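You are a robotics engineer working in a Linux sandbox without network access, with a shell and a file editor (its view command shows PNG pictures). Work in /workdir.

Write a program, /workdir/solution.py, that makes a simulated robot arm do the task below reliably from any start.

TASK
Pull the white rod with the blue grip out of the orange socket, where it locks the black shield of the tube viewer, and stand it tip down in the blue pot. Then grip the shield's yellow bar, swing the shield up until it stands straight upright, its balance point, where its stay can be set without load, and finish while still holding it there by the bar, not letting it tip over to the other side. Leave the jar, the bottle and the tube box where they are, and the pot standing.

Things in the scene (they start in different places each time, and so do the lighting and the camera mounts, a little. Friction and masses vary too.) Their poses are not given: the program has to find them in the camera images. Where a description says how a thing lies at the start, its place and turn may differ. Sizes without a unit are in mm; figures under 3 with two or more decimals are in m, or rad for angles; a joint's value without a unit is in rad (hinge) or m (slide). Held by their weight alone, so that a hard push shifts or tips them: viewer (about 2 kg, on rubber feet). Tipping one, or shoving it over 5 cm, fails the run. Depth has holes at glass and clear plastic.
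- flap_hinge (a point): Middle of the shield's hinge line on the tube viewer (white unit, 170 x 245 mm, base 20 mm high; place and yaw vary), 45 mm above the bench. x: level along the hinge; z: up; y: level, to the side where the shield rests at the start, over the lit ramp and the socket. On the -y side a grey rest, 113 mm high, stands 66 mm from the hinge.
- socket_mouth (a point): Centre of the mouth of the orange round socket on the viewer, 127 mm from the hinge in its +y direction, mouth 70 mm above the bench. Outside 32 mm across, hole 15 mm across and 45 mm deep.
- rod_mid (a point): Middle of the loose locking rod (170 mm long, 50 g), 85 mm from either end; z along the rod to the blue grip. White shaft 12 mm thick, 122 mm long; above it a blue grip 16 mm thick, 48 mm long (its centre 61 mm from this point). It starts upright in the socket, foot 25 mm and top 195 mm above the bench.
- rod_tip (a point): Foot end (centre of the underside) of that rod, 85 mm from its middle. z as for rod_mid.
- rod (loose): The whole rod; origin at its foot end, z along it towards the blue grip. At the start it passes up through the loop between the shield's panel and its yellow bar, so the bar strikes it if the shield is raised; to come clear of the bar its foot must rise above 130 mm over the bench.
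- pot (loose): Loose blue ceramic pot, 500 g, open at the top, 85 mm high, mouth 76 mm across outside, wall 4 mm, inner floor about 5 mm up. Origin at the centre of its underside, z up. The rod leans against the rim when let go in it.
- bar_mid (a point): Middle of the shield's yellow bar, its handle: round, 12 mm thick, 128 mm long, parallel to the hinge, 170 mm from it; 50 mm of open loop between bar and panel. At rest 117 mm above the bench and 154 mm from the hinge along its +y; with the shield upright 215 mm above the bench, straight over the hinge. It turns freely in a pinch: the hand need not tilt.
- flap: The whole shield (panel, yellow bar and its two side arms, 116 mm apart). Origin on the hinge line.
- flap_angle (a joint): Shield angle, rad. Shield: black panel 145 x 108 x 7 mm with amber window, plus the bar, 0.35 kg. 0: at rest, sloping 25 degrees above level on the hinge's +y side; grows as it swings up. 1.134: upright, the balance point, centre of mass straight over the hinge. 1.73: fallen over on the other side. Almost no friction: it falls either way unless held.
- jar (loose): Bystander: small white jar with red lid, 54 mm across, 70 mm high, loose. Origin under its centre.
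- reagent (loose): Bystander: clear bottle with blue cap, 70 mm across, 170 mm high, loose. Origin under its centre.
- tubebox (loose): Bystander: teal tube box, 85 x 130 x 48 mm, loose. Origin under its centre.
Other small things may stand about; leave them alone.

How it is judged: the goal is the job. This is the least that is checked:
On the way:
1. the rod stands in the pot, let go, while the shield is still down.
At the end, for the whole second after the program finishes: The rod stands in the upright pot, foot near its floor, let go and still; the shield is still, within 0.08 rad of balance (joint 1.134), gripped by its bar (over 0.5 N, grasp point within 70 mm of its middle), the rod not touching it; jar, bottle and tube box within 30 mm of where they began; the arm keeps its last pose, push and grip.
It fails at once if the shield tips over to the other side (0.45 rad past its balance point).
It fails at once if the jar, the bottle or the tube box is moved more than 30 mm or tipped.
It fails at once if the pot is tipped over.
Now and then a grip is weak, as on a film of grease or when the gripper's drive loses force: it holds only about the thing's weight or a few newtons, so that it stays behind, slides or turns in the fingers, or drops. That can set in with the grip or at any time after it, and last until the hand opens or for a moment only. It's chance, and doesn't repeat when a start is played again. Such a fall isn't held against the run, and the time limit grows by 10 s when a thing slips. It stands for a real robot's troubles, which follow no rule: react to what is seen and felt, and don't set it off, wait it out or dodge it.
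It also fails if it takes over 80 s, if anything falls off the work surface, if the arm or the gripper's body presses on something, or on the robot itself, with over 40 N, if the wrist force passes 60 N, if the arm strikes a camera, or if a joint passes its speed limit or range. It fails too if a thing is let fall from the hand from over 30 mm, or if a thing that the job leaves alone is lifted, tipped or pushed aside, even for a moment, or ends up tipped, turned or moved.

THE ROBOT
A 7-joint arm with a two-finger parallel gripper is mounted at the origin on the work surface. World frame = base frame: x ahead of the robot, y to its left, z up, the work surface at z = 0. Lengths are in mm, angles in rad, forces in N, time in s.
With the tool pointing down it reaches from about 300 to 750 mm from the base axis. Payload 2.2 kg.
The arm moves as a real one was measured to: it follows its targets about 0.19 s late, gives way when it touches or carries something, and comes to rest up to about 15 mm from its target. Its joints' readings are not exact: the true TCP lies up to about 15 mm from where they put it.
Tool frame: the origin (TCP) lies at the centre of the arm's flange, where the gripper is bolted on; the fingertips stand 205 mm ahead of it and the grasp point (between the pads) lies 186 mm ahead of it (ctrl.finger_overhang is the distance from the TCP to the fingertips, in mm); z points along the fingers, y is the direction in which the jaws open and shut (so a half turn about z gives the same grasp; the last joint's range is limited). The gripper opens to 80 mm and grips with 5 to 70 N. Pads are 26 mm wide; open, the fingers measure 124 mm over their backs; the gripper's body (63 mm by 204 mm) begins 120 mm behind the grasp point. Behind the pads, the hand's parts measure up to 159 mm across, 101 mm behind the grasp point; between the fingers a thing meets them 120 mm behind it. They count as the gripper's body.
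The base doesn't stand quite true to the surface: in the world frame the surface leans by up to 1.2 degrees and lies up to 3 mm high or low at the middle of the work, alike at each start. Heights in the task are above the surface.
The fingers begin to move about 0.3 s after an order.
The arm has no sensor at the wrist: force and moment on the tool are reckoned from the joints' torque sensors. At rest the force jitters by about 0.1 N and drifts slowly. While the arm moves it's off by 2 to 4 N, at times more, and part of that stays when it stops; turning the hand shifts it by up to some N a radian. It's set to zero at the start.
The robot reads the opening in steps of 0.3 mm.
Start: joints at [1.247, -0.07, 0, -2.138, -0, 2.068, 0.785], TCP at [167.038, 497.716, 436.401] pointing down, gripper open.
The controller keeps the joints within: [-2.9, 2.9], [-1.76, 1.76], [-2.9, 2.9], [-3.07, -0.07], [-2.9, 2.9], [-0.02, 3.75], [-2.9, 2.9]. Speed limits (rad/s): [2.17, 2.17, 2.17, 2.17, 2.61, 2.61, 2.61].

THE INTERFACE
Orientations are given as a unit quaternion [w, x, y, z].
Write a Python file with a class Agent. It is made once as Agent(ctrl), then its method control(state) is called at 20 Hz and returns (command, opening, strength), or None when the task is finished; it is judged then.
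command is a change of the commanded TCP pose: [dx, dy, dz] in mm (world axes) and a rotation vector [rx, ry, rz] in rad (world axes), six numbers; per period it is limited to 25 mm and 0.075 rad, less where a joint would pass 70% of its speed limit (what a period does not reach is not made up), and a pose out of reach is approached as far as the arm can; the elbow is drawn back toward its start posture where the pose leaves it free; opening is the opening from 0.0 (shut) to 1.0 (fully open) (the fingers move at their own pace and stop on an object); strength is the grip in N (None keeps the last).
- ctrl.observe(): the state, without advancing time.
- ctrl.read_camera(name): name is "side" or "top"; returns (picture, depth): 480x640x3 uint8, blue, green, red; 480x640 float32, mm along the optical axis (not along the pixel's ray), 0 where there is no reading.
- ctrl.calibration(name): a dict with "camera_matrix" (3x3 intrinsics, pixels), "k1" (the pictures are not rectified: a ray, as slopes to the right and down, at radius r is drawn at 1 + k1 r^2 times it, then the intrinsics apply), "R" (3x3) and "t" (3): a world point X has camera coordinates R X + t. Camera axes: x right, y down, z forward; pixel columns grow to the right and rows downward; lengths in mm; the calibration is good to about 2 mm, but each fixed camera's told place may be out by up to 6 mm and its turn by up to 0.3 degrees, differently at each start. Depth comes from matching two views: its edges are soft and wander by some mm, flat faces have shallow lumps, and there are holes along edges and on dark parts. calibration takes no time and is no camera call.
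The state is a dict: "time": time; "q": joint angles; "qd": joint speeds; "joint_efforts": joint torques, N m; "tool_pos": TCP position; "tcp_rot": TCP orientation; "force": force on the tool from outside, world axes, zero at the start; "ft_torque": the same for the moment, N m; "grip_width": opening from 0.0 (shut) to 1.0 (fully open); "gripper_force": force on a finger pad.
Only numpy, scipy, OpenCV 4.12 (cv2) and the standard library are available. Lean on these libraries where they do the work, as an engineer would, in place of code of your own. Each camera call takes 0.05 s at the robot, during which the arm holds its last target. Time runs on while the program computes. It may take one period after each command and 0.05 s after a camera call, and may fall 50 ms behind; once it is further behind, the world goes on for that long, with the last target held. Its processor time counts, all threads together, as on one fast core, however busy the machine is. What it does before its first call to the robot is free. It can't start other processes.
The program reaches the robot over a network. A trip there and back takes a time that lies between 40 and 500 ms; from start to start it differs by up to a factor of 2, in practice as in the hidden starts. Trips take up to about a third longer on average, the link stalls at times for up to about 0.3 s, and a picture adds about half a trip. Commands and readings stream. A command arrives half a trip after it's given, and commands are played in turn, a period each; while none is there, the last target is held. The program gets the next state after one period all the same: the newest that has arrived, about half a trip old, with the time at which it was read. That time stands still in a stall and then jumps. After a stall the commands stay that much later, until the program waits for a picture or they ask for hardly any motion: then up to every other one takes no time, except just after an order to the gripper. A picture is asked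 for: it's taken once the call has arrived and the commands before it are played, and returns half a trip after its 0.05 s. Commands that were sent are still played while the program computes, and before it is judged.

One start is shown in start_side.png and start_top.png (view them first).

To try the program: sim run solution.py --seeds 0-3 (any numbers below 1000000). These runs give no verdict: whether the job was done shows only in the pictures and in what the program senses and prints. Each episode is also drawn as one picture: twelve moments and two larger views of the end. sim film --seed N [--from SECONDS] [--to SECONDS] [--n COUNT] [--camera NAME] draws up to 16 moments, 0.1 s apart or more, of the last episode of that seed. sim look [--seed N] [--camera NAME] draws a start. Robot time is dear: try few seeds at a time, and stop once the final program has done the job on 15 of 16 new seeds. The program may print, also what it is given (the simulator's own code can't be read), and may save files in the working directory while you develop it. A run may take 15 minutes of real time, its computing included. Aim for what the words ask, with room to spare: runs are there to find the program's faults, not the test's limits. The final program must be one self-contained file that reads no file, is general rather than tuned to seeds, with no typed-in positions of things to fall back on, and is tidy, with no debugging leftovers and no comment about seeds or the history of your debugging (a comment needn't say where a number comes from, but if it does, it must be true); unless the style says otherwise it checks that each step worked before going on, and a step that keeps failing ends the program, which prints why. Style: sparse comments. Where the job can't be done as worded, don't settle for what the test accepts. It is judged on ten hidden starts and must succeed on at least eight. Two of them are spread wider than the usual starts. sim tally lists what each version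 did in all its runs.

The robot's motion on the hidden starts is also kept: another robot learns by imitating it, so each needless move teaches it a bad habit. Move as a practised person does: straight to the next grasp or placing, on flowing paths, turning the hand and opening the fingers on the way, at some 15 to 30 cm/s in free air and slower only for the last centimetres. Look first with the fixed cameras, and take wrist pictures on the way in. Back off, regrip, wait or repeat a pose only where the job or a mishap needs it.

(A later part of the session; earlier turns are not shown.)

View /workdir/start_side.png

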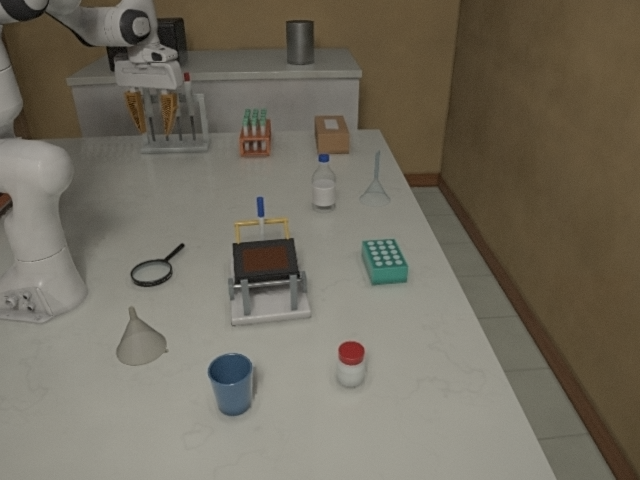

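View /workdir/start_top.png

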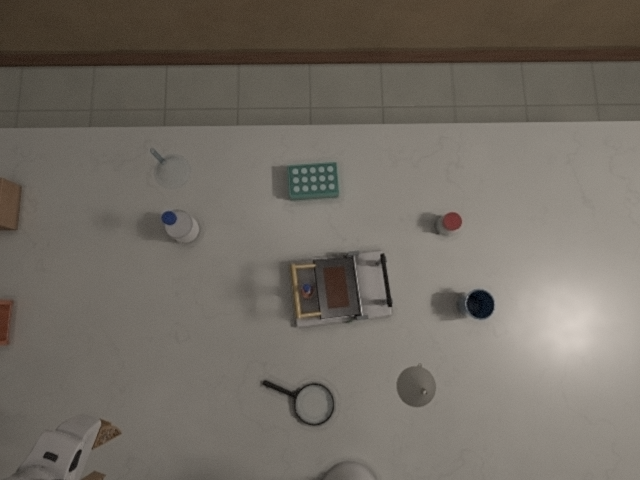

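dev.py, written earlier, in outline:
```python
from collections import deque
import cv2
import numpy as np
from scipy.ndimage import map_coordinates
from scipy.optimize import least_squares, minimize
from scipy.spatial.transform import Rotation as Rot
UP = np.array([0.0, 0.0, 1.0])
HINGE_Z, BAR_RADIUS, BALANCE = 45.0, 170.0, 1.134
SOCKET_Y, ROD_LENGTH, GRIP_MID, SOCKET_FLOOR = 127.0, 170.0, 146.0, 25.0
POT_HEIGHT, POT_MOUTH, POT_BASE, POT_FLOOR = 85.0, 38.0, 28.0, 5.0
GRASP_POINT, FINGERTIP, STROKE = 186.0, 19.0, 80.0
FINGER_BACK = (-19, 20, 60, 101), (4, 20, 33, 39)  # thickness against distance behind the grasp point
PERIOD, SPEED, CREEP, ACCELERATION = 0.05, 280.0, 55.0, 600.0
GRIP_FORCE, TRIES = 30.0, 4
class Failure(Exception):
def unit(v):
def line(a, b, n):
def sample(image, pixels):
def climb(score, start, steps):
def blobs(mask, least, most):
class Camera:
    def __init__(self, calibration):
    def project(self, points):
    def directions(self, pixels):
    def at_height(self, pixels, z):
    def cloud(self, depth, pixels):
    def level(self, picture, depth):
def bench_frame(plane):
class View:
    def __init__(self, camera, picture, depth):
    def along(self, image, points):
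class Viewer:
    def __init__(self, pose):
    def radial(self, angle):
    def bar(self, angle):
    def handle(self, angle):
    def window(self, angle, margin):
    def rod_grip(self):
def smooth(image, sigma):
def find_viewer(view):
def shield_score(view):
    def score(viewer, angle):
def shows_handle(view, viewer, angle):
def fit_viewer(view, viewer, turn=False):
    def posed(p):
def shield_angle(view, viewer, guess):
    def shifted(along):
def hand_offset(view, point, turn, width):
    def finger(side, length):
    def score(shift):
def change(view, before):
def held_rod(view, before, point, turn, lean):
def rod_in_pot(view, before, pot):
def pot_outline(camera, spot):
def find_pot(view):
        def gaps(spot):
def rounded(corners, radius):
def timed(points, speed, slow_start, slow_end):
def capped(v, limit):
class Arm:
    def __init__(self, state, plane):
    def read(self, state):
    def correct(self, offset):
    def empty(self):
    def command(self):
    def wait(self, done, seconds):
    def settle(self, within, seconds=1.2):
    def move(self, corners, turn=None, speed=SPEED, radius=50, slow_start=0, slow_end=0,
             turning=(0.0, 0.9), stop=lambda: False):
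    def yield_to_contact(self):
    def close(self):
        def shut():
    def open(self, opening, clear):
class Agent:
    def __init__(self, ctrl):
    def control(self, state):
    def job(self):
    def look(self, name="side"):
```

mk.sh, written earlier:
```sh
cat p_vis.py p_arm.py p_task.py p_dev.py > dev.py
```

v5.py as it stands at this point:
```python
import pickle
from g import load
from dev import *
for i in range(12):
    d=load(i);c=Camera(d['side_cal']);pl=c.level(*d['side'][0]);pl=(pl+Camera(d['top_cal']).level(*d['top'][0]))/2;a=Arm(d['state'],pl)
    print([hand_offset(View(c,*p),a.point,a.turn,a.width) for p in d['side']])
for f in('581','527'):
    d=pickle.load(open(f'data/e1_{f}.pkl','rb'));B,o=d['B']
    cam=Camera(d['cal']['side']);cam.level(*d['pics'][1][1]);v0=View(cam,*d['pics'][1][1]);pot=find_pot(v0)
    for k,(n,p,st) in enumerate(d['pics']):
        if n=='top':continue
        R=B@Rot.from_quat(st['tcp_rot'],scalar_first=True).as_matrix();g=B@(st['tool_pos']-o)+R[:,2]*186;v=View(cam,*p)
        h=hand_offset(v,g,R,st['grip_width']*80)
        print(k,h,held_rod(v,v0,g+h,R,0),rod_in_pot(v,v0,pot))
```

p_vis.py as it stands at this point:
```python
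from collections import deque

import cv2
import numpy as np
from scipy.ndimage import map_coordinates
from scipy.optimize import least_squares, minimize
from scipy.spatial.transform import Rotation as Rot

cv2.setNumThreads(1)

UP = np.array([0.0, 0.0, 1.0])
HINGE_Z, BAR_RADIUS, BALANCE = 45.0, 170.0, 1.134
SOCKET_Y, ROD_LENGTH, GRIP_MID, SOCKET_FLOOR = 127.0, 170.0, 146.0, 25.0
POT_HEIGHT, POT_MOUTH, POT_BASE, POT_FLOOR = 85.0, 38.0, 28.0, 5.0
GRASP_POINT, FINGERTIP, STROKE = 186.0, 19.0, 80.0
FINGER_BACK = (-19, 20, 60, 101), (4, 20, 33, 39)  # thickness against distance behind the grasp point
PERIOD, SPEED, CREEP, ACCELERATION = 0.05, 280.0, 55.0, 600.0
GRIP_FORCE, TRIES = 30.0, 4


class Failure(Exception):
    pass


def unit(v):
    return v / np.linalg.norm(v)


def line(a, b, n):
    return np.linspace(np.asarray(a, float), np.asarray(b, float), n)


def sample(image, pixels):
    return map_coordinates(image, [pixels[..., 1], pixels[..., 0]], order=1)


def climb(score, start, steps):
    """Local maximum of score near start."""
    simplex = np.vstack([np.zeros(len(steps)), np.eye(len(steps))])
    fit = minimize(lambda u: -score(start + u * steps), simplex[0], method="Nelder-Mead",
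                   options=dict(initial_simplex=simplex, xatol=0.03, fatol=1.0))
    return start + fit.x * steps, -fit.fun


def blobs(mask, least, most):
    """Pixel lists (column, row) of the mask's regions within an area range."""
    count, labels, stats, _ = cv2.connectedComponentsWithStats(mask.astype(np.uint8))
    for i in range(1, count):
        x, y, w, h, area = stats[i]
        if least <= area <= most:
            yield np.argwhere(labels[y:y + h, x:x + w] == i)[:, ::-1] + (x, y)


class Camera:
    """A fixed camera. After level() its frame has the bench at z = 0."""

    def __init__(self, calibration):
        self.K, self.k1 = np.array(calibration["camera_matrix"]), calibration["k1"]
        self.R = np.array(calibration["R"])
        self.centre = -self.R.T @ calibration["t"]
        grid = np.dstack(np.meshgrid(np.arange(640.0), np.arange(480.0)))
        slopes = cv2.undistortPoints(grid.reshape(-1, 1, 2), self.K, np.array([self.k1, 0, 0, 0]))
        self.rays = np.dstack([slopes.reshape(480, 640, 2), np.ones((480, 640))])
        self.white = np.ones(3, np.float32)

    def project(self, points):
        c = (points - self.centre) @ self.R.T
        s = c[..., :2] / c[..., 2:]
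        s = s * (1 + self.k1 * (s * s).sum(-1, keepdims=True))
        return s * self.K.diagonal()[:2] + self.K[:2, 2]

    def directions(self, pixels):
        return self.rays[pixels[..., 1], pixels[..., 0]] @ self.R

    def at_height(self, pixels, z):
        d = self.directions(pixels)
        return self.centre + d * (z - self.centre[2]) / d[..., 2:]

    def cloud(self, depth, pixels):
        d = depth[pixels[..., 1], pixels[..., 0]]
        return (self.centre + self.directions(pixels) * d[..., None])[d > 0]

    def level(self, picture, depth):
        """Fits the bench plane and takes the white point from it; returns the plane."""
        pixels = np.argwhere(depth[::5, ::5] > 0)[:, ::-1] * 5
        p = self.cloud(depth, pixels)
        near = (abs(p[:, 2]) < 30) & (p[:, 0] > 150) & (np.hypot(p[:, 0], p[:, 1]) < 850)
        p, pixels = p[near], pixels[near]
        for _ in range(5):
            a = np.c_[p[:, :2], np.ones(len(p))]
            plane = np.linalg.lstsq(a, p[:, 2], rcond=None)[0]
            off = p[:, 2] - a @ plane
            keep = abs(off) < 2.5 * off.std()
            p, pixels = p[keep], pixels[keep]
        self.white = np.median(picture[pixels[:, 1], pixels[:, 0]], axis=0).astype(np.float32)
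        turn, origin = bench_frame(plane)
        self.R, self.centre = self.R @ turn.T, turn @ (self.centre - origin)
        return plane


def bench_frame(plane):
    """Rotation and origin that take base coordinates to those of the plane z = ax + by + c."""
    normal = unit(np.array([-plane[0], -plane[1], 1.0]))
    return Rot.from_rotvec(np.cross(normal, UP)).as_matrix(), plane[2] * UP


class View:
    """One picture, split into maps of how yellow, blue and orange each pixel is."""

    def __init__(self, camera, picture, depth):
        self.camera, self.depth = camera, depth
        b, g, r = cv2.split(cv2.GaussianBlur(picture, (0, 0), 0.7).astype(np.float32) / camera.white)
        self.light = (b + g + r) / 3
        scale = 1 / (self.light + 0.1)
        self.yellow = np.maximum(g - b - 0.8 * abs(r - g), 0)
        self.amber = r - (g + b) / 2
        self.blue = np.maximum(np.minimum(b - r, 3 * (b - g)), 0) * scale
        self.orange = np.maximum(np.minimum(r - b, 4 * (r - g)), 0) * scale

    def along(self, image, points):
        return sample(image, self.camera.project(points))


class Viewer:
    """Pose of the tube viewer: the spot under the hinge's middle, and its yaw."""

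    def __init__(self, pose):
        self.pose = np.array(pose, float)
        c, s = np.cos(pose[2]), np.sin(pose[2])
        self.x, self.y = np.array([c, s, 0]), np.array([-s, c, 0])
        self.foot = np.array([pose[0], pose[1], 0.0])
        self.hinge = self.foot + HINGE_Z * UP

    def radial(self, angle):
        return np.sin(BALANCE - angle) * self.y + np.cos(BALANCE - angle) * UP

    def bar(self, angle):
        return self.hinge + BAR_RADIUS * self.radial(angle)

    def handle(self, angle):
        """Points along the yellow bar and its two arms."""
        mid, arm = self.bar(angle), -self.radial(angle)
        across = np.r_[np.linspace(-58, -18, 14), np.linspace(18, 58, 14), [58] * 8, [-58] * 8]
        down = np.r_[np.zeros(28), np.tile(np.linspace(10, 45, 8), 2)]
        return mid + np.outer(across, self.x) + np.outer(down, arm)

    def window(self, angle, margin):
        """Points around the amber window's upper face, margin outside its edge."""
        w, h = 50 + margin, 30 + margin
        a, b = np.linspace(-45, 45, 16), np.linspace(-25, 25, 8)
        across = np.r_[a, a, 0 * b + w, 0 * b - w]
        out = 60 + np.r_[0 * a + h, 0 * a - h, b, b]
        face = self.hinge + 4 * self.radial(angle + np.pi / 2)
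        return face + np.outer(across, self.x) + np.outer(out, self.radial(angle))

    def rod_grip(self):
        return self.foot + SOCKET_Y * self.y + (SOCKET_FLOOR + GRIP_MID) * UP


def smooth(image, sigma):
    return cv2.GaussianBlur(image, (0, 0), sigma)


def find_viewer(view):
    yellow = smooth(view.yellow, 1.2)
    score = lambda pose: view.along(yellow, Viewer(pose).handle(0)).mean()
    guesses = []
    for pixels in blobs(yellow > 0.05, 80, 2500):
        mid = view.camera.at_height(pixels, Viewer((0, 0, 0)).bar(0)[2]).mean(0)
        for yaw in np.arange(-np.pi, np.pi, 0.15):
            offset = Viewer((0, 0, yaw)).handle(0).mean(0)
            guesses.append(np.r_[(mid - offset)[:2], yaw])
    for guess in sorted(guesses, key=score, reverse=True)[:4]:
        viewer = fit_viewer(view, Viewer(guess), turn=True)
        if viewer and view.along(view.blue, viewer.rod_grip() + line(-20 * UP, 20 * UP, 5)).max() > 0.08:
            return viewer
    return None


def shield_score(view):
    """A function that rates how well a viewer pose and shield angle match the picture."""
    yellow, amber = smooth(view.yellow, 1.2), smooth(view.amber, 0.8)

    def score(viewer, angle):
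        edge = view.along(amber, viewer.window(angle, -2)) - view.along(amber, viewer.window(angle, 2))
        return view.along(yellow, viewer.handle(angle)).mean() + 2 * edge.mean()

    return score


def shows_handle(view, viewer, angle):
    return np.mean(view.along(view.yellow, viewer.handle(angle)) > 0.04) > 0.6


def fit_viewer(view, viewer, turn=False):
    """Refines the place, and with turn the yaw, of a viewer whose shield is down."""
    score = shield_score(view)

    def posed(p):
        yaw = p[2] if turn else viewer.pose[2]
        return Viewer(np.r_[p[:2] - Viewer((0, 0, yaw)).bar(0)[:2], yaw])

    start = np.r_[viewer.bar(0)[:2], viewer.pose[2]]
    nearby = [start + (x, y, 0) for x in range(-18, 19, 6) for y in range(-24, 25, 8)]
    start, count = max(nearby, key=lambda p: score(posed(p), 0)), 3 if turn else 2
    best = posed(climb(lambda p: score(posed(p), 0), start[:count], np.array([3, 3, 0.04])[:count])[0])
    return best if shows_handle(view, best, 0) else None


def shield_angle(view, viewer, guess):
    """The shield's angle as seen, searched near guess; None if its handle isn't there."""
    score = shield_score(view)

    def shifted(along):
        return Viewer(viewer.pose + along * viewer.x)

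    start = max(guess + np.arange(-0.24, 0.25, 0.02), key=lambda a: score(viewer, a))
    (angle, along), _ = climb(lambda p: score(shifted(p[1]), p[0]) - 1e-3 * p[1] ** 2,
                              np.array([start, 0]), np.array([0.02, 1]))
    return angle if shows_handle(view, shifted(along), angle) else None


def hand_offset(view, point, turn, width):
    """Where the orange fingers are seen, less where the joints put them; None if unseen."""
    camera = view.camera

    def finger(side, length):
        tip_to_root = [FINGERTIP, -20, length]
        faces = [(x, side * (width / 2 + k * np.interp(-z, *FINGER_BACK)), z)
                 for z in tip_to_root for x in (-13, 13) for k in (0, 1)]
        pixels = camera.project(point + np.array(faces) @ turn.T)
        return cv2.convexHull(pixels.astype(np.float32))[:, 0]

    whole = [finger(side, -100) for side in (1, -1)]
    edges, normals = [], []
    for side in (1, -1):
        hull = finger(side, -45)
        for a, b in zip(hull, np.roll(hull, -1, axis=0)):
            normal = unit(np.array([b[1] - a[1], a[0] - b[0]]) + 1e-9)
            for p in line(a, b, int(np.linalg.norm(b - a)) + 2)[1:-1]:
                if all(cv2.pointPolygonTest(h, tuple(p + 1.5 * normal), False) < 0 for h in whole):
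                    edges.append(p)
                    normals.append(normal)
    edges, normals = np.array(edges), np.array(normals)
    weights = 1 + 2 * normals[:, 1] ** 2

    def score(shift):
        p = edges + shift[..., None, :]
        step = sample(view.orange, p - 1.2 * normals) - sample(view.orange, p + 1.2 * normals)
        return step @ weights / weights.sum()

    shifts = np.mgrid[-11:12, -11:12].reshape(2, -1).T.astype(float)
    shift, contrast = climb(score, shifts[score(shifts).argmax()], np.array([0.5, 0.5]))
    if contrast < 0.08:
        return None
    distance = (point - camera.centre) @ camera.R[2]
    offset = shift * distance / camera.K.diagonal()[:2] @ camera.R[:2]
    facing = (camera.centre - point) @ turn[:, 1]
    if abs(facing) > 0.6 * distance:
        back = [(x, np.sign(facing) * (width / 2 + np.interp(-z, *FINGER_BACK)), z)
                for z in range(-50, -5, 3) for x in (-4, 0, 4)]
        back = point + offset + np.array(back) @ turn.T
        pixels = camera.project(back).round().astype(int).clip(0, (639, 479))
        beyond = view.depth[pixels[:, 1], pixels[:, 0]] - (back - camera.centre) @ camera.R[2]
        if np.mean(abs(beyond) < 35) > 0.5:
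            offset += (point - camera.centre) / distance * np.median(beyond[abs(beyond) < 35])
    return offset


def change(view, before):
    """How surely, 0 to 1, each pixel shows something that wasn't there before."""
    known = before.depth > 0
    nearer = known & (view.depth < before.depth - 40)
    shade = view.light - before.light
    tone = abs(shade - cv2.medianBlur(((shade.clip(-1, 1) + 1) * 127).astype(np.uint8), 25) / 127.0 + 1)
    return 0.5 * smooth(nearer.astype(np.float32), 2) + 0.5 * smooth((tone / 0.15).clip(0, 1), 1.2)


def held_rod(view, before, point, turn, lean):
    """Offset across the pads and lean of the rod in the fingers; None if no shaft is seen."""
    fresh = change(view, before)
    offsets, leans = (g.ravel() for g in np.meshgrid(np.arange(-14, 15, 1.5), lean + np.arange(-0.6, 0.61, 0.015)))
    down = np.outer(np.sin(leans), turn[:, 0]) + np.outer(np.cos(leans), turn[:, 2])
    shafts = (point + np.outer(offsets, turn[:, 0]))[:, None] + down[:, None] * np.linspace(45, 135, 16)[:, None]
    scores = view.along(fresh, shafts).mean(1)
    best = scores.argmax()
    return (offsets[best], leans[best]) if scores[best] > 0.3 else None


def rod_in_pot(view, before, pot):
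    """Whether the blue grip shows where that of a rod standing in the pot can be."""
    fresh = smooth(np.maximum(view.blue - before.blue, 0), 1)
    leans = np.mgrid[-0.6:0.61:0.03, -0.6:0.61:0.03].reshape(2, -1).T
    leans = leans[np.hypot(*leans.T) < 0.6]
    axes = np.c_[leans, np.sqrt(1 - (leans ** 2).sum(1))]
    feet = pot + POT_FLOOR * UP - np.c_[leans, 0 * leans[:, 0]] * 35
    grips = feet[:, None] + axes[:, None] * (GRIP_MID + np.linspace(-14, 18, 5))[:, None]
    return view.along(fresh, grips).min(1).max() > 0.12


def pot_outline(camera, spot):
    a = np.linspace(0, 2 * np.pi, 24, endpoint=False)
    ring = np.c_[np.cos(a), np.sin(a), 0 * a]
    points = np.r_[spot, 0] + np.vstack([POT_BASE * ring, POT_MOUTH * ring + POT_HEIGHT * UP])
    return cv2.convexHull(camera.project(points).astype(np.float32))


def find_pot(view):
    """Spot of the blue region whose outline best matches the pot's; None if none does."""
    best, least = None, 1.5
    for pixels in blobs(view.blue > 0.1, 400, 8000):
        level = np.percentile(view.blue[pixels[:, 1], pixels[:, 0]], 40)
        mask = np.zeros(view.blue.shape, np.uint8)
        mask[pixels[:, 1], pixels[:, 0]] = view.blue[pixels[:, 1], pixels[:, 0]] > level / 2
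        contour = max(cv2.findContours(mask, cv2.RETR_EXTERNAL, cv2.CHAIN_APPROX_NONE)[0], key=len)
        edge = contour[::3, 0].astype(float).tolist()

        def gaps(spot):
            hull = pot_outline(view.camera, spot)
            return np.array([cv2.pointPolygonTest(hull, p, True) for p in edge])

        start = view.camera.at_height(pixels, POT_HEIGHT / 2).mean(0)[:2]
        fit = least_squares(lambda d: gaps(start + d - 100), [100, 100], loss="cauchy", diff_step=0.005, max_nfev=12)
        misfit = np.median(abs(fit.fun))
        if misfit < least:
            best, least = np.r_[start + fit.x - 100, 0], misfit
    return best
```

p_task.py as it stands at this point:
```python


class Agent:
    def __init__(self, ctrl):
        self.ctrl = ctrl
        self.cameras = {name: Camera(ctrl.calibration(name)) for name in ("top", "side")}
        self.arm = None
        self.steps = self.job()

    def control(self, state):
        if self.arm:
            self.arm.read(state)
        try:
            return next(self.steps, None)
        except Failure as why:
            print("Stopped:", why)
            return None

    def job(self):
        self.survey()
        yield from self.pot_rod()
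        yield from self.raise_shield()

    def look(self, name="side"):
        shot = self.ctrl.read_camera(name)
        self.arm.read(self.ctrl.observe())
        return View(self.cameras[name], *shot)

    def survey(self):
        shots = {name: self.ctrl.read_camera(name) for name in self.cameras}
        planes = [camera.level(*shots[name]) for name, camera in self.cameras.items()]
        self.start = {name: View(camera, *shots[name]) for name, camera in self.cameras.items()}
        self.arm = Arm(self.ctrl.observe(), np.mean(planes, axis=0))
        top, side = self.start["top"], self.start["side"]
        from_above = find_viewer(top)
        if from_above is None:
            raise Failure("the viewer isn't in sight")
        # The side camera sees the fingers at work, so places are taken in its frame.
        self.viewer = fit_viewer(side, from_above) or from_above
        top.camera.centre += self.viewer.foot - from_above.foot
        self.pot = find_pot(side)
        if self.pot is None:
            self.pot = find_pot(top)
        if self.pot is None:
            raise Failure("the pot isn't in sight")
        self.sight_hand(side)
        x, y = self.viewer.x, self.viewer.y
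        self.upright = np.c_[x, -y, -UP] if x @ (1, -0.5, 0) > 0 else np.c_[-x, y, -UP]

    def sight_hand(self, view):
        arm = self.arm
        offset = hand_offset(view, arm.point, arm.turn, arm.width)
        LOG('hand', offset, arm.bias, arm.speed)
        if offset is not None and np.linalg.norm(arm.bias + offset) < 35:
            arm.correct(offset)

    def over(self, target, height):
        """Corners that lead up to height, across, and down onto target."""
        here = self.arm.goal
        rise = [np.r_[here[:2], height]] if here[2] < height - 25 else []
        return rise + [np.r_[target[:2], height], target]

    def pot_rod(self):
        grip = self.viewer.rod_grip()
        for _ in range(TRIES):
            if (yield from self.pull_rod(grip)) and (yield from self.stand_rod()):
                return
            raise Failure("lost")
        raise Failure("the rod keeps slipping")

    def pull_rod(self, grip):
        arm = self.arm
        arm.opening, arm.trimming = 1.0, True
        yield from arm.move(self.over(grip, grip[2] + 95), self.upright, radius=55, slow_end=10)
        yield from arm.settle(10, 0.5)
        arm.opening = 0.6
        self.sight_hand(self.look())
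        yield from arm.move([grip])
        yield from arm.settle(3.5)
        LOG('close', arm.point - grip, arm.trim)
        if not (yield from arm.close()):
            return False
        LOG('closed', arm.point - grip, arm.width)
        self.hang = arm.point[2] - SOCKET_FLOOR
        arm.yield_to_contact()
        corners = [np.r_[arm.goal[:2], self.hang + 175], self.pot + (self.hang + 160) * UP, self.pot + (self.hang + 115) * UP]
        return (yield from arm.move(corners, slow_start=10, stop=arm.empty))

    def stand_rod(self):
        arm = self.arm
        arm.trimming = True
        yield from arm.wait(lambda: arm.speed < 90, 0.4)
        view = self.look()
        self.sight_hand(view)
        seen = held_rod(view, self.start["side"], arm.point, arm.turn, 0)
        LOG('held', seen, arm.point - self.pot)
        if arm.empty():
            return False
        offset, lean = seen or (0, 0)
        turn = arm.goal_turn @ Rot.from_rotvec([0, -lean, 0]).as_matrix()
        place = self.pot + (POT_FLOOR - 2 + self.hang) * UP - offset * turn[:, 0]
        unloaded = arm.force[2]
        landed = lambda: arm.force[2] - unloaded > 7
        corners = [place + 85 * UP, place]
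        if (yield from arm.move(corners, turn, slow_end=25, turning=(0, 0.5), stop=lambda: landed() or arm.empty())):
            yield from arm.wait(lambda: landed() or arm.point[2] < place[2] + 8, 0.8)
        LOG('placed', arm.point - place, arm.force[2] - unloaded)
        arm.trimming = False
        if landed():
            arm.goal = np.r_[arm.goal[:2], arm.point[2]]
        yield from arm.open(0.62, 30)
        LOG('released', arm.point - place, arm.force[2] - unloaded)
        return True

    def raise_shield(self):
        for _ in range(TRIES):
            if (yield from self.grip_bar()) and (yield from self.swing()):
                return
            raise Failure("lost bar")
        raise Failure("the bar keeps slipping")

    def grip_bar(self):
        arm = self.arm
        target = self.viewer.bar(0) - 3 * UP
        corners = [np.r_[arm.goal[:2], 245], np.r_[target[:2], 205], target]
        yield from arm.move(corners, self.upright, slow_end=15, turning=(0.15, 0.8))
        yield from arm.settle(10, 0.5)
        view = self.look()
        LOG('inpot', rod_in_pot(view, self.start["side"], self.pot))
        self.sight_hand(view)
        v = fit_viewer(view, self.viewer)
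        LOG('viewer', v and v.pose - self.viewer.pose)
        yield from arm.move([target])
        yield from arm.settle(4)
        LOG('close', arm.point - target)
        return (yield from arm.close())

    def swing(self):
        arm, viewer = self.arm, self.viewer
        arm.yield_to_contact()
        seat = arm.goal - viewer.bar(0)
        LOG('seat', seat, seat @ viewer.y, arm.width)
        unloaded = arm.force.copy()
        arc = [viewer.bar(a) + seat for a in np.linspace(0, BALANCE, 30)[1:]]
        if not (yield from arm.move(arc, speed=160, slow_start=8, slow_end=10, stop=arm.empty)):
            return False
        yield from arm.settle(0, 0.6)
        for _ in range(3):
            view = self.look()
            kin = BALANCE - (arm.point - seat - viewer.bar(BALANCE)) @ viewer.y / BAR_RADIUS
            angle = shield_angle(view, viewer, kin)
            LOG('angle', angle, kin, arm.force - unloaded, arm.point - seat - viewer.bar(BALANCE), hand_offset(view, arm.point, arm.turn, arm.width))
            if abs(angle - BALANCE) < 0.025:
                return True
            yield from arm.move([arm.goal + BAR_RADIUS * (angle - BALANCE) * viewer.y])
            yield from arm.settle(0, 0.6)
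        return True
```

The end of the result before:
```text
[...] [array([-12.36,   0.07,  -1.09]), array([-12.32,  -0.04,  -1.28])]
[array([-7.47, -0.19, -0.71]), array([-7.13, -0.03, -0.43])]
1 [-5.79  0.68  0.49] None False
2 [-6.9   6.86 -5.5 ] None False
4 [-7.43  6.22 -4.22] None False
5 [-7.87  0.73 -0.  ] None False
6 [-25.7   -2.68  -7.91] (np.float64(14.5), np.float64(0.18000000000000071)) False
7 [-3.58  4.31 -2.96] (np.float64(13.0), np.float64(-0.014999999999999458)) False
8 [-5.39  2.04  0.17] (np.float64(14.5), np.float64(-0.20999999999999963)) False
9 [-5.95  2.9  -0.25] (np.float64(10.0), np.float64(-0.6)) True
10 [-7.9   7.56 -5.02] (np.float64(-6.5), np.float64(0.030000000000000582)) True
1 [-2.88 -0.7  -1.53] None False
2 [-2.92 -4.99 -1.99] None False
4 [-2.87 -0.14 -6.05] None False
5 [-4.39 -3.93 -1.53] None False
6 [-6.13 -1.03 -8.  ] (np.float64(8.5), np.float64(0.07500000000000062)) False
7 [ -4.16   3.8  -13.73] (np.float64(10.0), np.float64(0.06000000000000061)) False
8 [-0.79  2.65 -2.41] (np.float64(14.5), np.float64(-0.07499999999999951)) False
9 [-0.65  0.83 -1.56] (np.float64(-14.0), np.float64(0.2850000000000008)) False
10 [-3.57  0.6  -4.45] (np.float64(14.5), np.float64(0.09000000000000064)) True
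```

```bash
cd /workdir; cat > v6.py <<'E'
import pickle
from dev import *
rows=[]
for f in('581','527'):
    d=pickle.load(open(f'data/e1_{f}.pkl','rb'));B,o=d['B']
    cam=Camera(d['cal']['side']);cam.level(*d['pics'][1][1]);v0=View(cam,*d['pics'][1][1]);pot=find_pot(v0)
    n,p,st=d['pics'][7]
    R=B@Rot.from_quat(st['tcp_rot'],scalar_first=True).as_matrix();g=B@(st['tool_pos']-o)+R[:,2]*186;v=View(cam,*p)
    g=g+hand_offset(v,g,R,st['grip_width']*80);of,le=held_rod(v,v0,g,R,0)
    c=cam.project(g).round().astype(int)+[0,25]
    crop=lambda a:cv2.resize(a[c[1]-75:c[1]+75,c[0]-35:c[0]+35],None,fx=5,fy=5,interpolation=cv2.INTER_NEAREST)
    G=lambda a:cv2.cvtColor(np.clip(a*255,0,255).astype('u1'),cv2.COLOR_GRAY2BGR)
    dd=cv2.applyColorMap(np.clip((v.depth-800)*.6,0,255).astype('u1'),cv2.COLORMAP_TURBO);dd[v.depth==0]=0
    T=[crop(x) for x in(p[0],dd,G(change(v,v0)),G(v.light-v0.light+.5),G(v.orange))]
    for t in T:
        for q in cam.project(np.vstack([g+of*R[:,0]+line([0,0,0],150*(np.sin(le)*R[:,0]+np.cos(le)*R[:,2]),8),g+np.array([[x,y,19] for x in(-13,13) for y in(-7,7)])@R.T])): cv2.circle(t,tuple(((q-c+[35,75])*5+2).round().astype(int)),2,(0,0,255),-1)
    rows.append(np.hstack(T))
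cv2.imwrite('a.png',np.vstack(rows))
E
python3 v6.py
```

View /workdir/a.png

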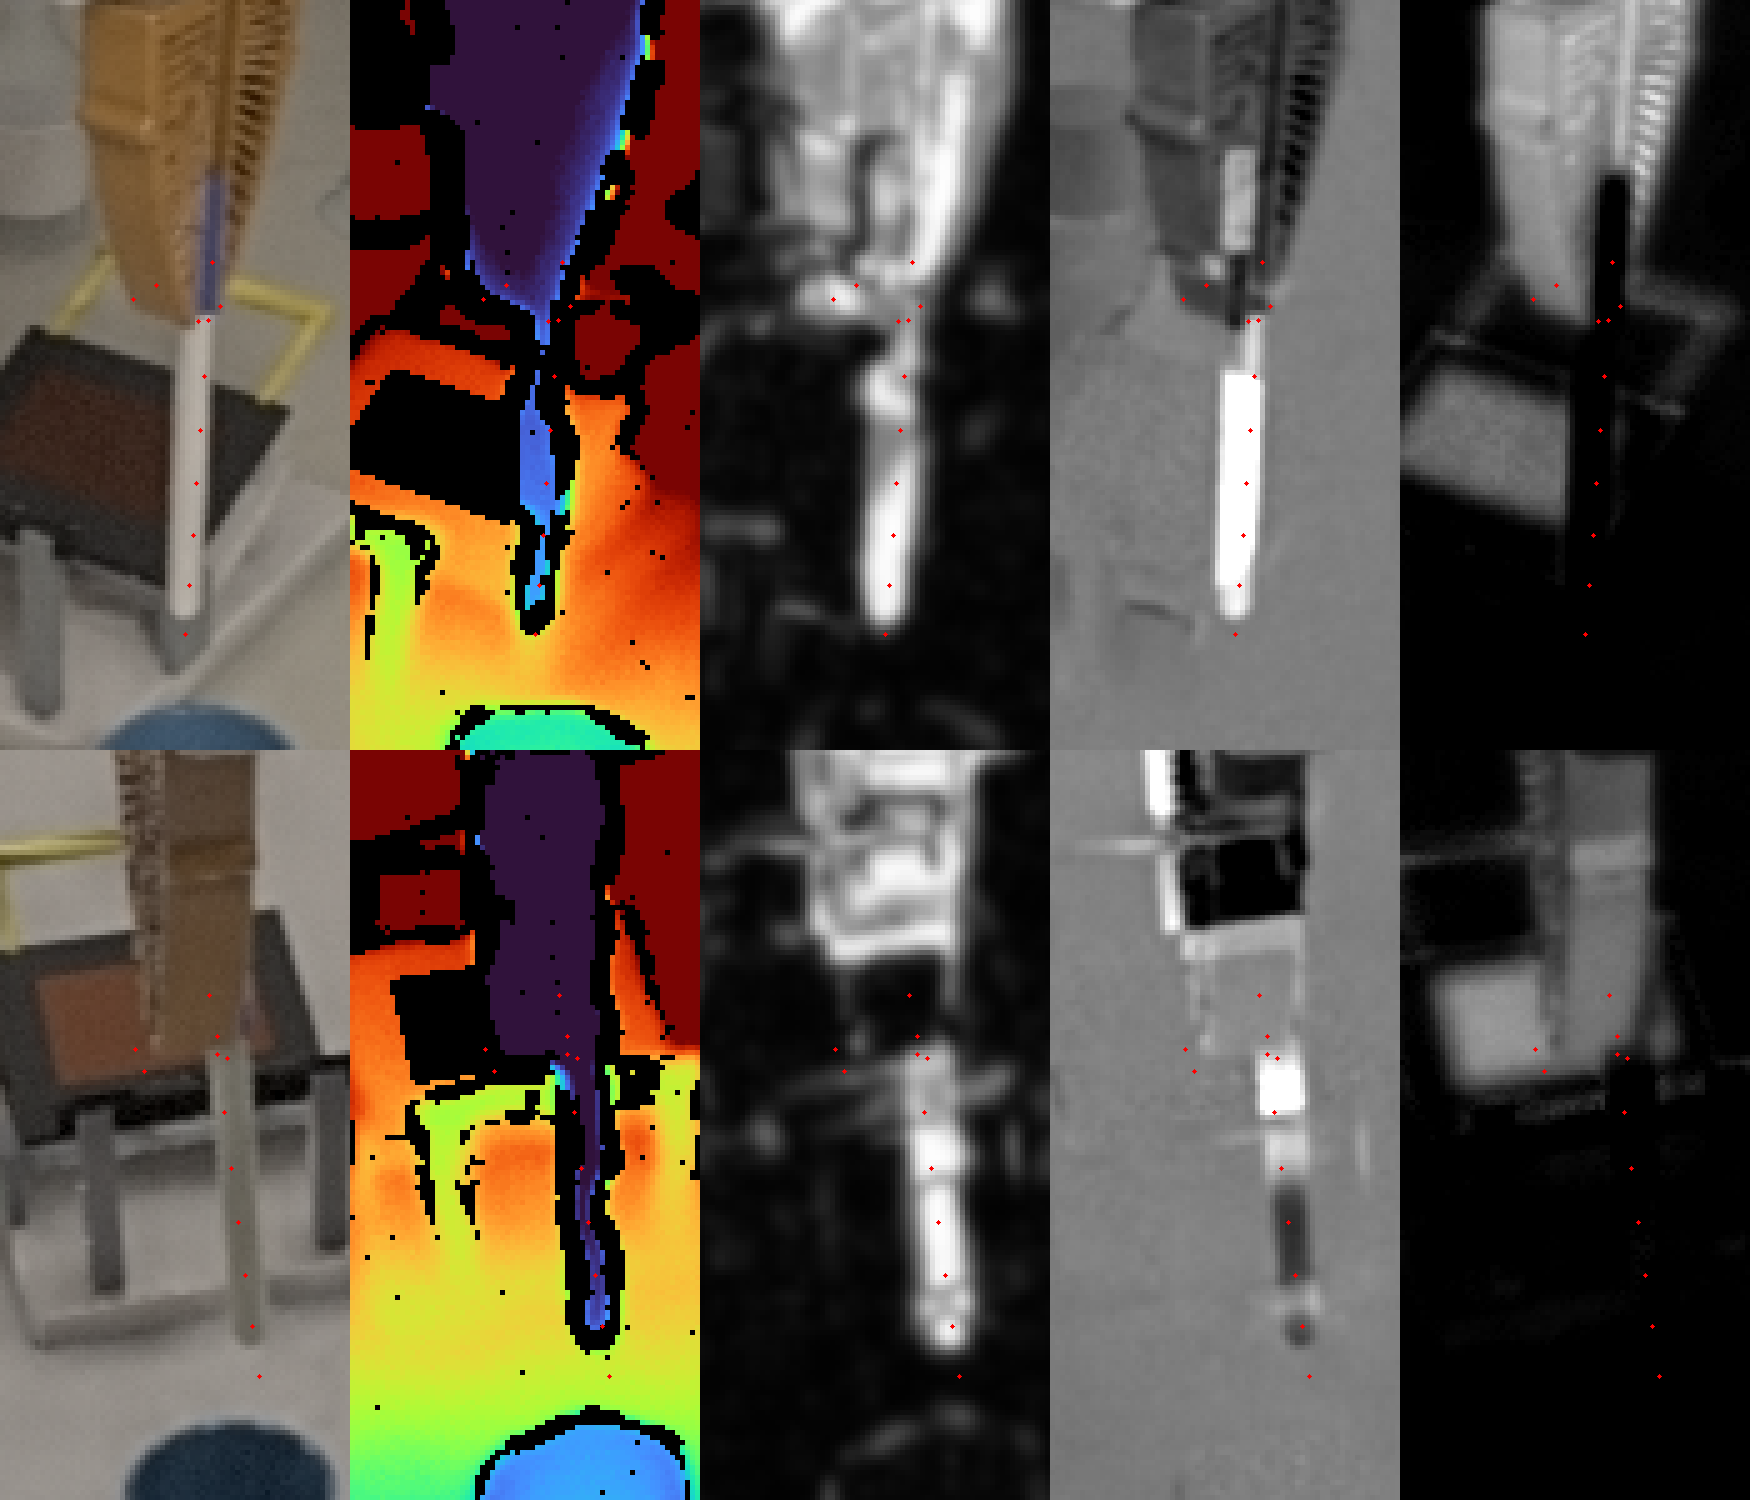

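```bash
cd /workdir; python3 - <<'E'
s=open('p_vis.py').read()
s=s.replace('''    def score(shift):
        p = edges + shift[..., None, :]
        step = sample(view.orange, p - 1.2 * normals) - sample(view.orange, p + 1.2 * normals)''','''    distance = (point - camera.centre) @ camera.R[2]
    behind = cv2.erode((view.depth > distance + 150).astype(np.uint8), np.ones((3, 3), np.uint8))
    orange = view.orange * (1 - behind)

    def score(shift):
        p = edges + shift[..., None, :]
        step = sample(orange, p - 1.2 * normals) - sample(orange, p + 1.2 * normals)''').replace("normals[:, 1] ** 2\n\n","normals[:, 1] ** 2\n")
s=s.replace('''        return None
    distance = (point - camera.centre) @ camera.R[2]
''','''        return None
''').replace("np.arange(-14, 15, 1.5)","np.arange(-18, 19, 1.5)")
open('p_vis.py','w').write(s)
s=open('p_task.py').read()
s=s.replace('''        view = self.look()
        self.sight_hand(view)
        seen = held_rod(view,''','''        seen = held_rod(self.look(),''')
open('p_task.py','w').write(s)
E
sh mk.sh; sim run dev.py --seeds 0-3
```

```text
seed 0: ran (21.31 s, 0.17 s of it while the program computed)
  peaks (forces smoothed over 0.04 s; joint_speed as a share of its limit): {'wrist_N': 11.28, 'joint_speed': 0.3}
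  printed:
    0.39 hand [-5.9   0.64  0.4 ] [0. 0. 0.] 0.0
    4.20 hand [-2.09  3.46 -3.93] [-5.9   0.64  0.4 ] 7.865
    5.61 close [ 2.35  2.29 -0.28] [ 2.18 -1.45  8.78]
    6.51 closed [ 2.3  -1.81  1.29] 13.217
    9.36 held (np.float64(10.5), np.float64(-0.0599999999999995)) [ -6.65  -0.47 263.33]
    10.80 placed [-2.95  3.14  6.95] 0.8
    11.46 released [-2.49  1.69  3.11] 0.845
    14.53 inpot True
    14.53 hand [ -0.78 -10.81  16.39] [-7.99  4.09 -3.54] 5.037
    14.53 viewer [0.46 0.07 0.  ]
    15.32 close [-3.59 -1.32  0.07]
    16.27 seat [ -4.06 -10.13  -3.02] -10.558 8.348
    18.73 angle 0.962 0.994 [ 7.68  7.06 -3.92] [15.84 17.91 -1.35] [  0.98   7.88 -13.12]
    19.97 angle 1.149 1.172 [ 7.08  7.8  -3.8 ] [-2.68 -6.11 -1.  ] [  1.27   4.94 -11.5 ]
    END 19.78 r_574_15.pkl grip 8.3 30.0
seed 1: ran (19.62 s, 0.16 s of it while the program computed)
  peaks (forces smoothed over 0.04 s; joint_speed as a share of its limit): {'wrist_N': 7.82, 'joint_speed': 0.23}
  printed:
    0.33 hand [-2.74 -1.34 -2.63] [0. 0. 0.] 0.0
    3.54 hand [-1.1   1.69 -3.03] [-2.74 -1.34 -2.63] 3.439
    3.74 close [-1.54 -1.81 -2.48] [1.02 3.02 1.69]
    4.74 closed [ 0.34 -1.59 -1.08] 13.217
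    7.91 held (np.float64(4.5), np.float64(0.015000000000000568)) [ -1.97   6.78 261.12]
    9.36 placed [1.37 0.85 7.45] -0.408
    9.96 released [2.   1.78 5.01] 0.101
    13.37 inpot True
    13.37 hand [-0.37 -2.29  2.18] [-3.85  0.35 -5.66] 4.89
    13.37 viewer [-0.19 -0.39  0.  ]
    13.97 close [-1.94 -0.72  3.05]
    14.92 seat [ 0.62 -6.13 -4.14] -6.135 8.696
    17.27 angle 1.081 1.082 [-4.48  3.37  2.62] [-2.63  8.47 -0.16] [ 1.04  6.39 -2.13]
    18.28 angle 1.133 1.135 [-2.91  4.74  1.7 ] [-1.11 -0.45  0.13] [ 1.3   5.08 -1.59]
    END 18.12 r_534_23.pkl grip 8.7 30.0
seed 2: ran (21.11 s, 0.15 s of it while the program computed)
  peaks (forces smoothed over 0.04 s; joint_speed as a share of its limit): {'wrist_N': 8.23, 'joint_speed': 0.3}
  printed:
    0.35 hand [-2.44 -1.32 -2.45] [0. 0. 0.] 0.0
    3.12 hand [-2.12  3.82 -5.47] [-2.44 -1.32 -2.45] 3.911
    3.97 close [-0.18 -0.34 -3.41] [1.58 5.   5.2 ]
    4.87 closed [ 1.05  3.24 -0.47] 13.217
    8.40 held (np.float64(1.5), np.float64(5.551115123125783e-16)) [ -8.39   1.3  261.55]
    9.89 placed [1.76 1.46 7.48] -0.069
    10.50 released [2.6  2.87 5.37] -0.072
    14.27 inpot True
    14.27 hand [ 0.81 -4.58  5.1 ] [-4.56  2.5  -7.93] 7.978
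    14.27 viewer [0. 0. 0.]
    15.22 close [-2.15 -2.95  0.43]
    16.17 seat [ 1.32 -0.27 -3.49] -0.413 8.696
    18.54 angle 1.074 1.071 [-2.06  2.89 -0.1 ] [ 2.07 11.03 -1.06] [1.25 2.18 0.53]
    19.77 angle 1.133 1.136 [-3.32  3.75  0.28] [ 3.1   0.08 -0.79] [ 1.03  4.67 -0.36]
    END 19.45 r_453_125.pkl grip 8.7 30.0
seed 3: ran (21.85 s, 0.16 s of it while the program computed)
  peaks (forces smoothed over 0.04 s; joint_speed as a share of its limit): {'wrist_N': 10.09, 'joint_speed': 0.25}
  printed:
    0.38 hand [-1.47  0.59  0.85] [0. 0. 0.] 0.0
    3.57 hand [-3.4  11.83 -9.56] [-1.47  0.59  0.85] 5.443
    5.11 close [2.14 3.06 0.35] [-1.64 -0.    8.59]
    6.01 closed [ 2.34 -1.69  1.34] 13.217
    9.50 held (np.float64(1.5), np.float64(0.015000000000000568)) [-13.24  -1.35 262.03]
    10.95 placed [-1.91 -0.29  6.55] -0.234
    11.59 released [-0.19  1.99  3.6 ] -0.213
    15.23 inpot True
    15.23 hand [ 0.11 -6.81  5.73] [-4.87 12.42 -8.71] 4.493
    15.23 viewer [-0.02  0.15  0.  ]
    15.93 close [-2.83 -2.08  1.73]
    16.88 seat [-0.82 -8.58 -4.04] -8.617 8.696
    19.27 angle 0.984 1.015 [ 3.2   9.62 -3.82] [ 5.13 19.92 -1.37] [ 1.04  5.18 -0.47]
    20.51 angle 1.152 1.177 [ 2.04 10.87 -1.28] [ 1.69 -7.46 -0.82] [1.27 4.17 0.22]
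    END 20.32 r_543_94.pkl grip 8.7 30.0
seed 0 drawn, picture: /workdir/pics/film_18_0.png
seed 1 drawn, picture: /workdir/pics/film_18_1.png
seed 2 drawn, picture: /workdir/pics/film_18_2.png
seed 3 drawn, picture: /workdir/pics/film_18_3.png
4 run
```

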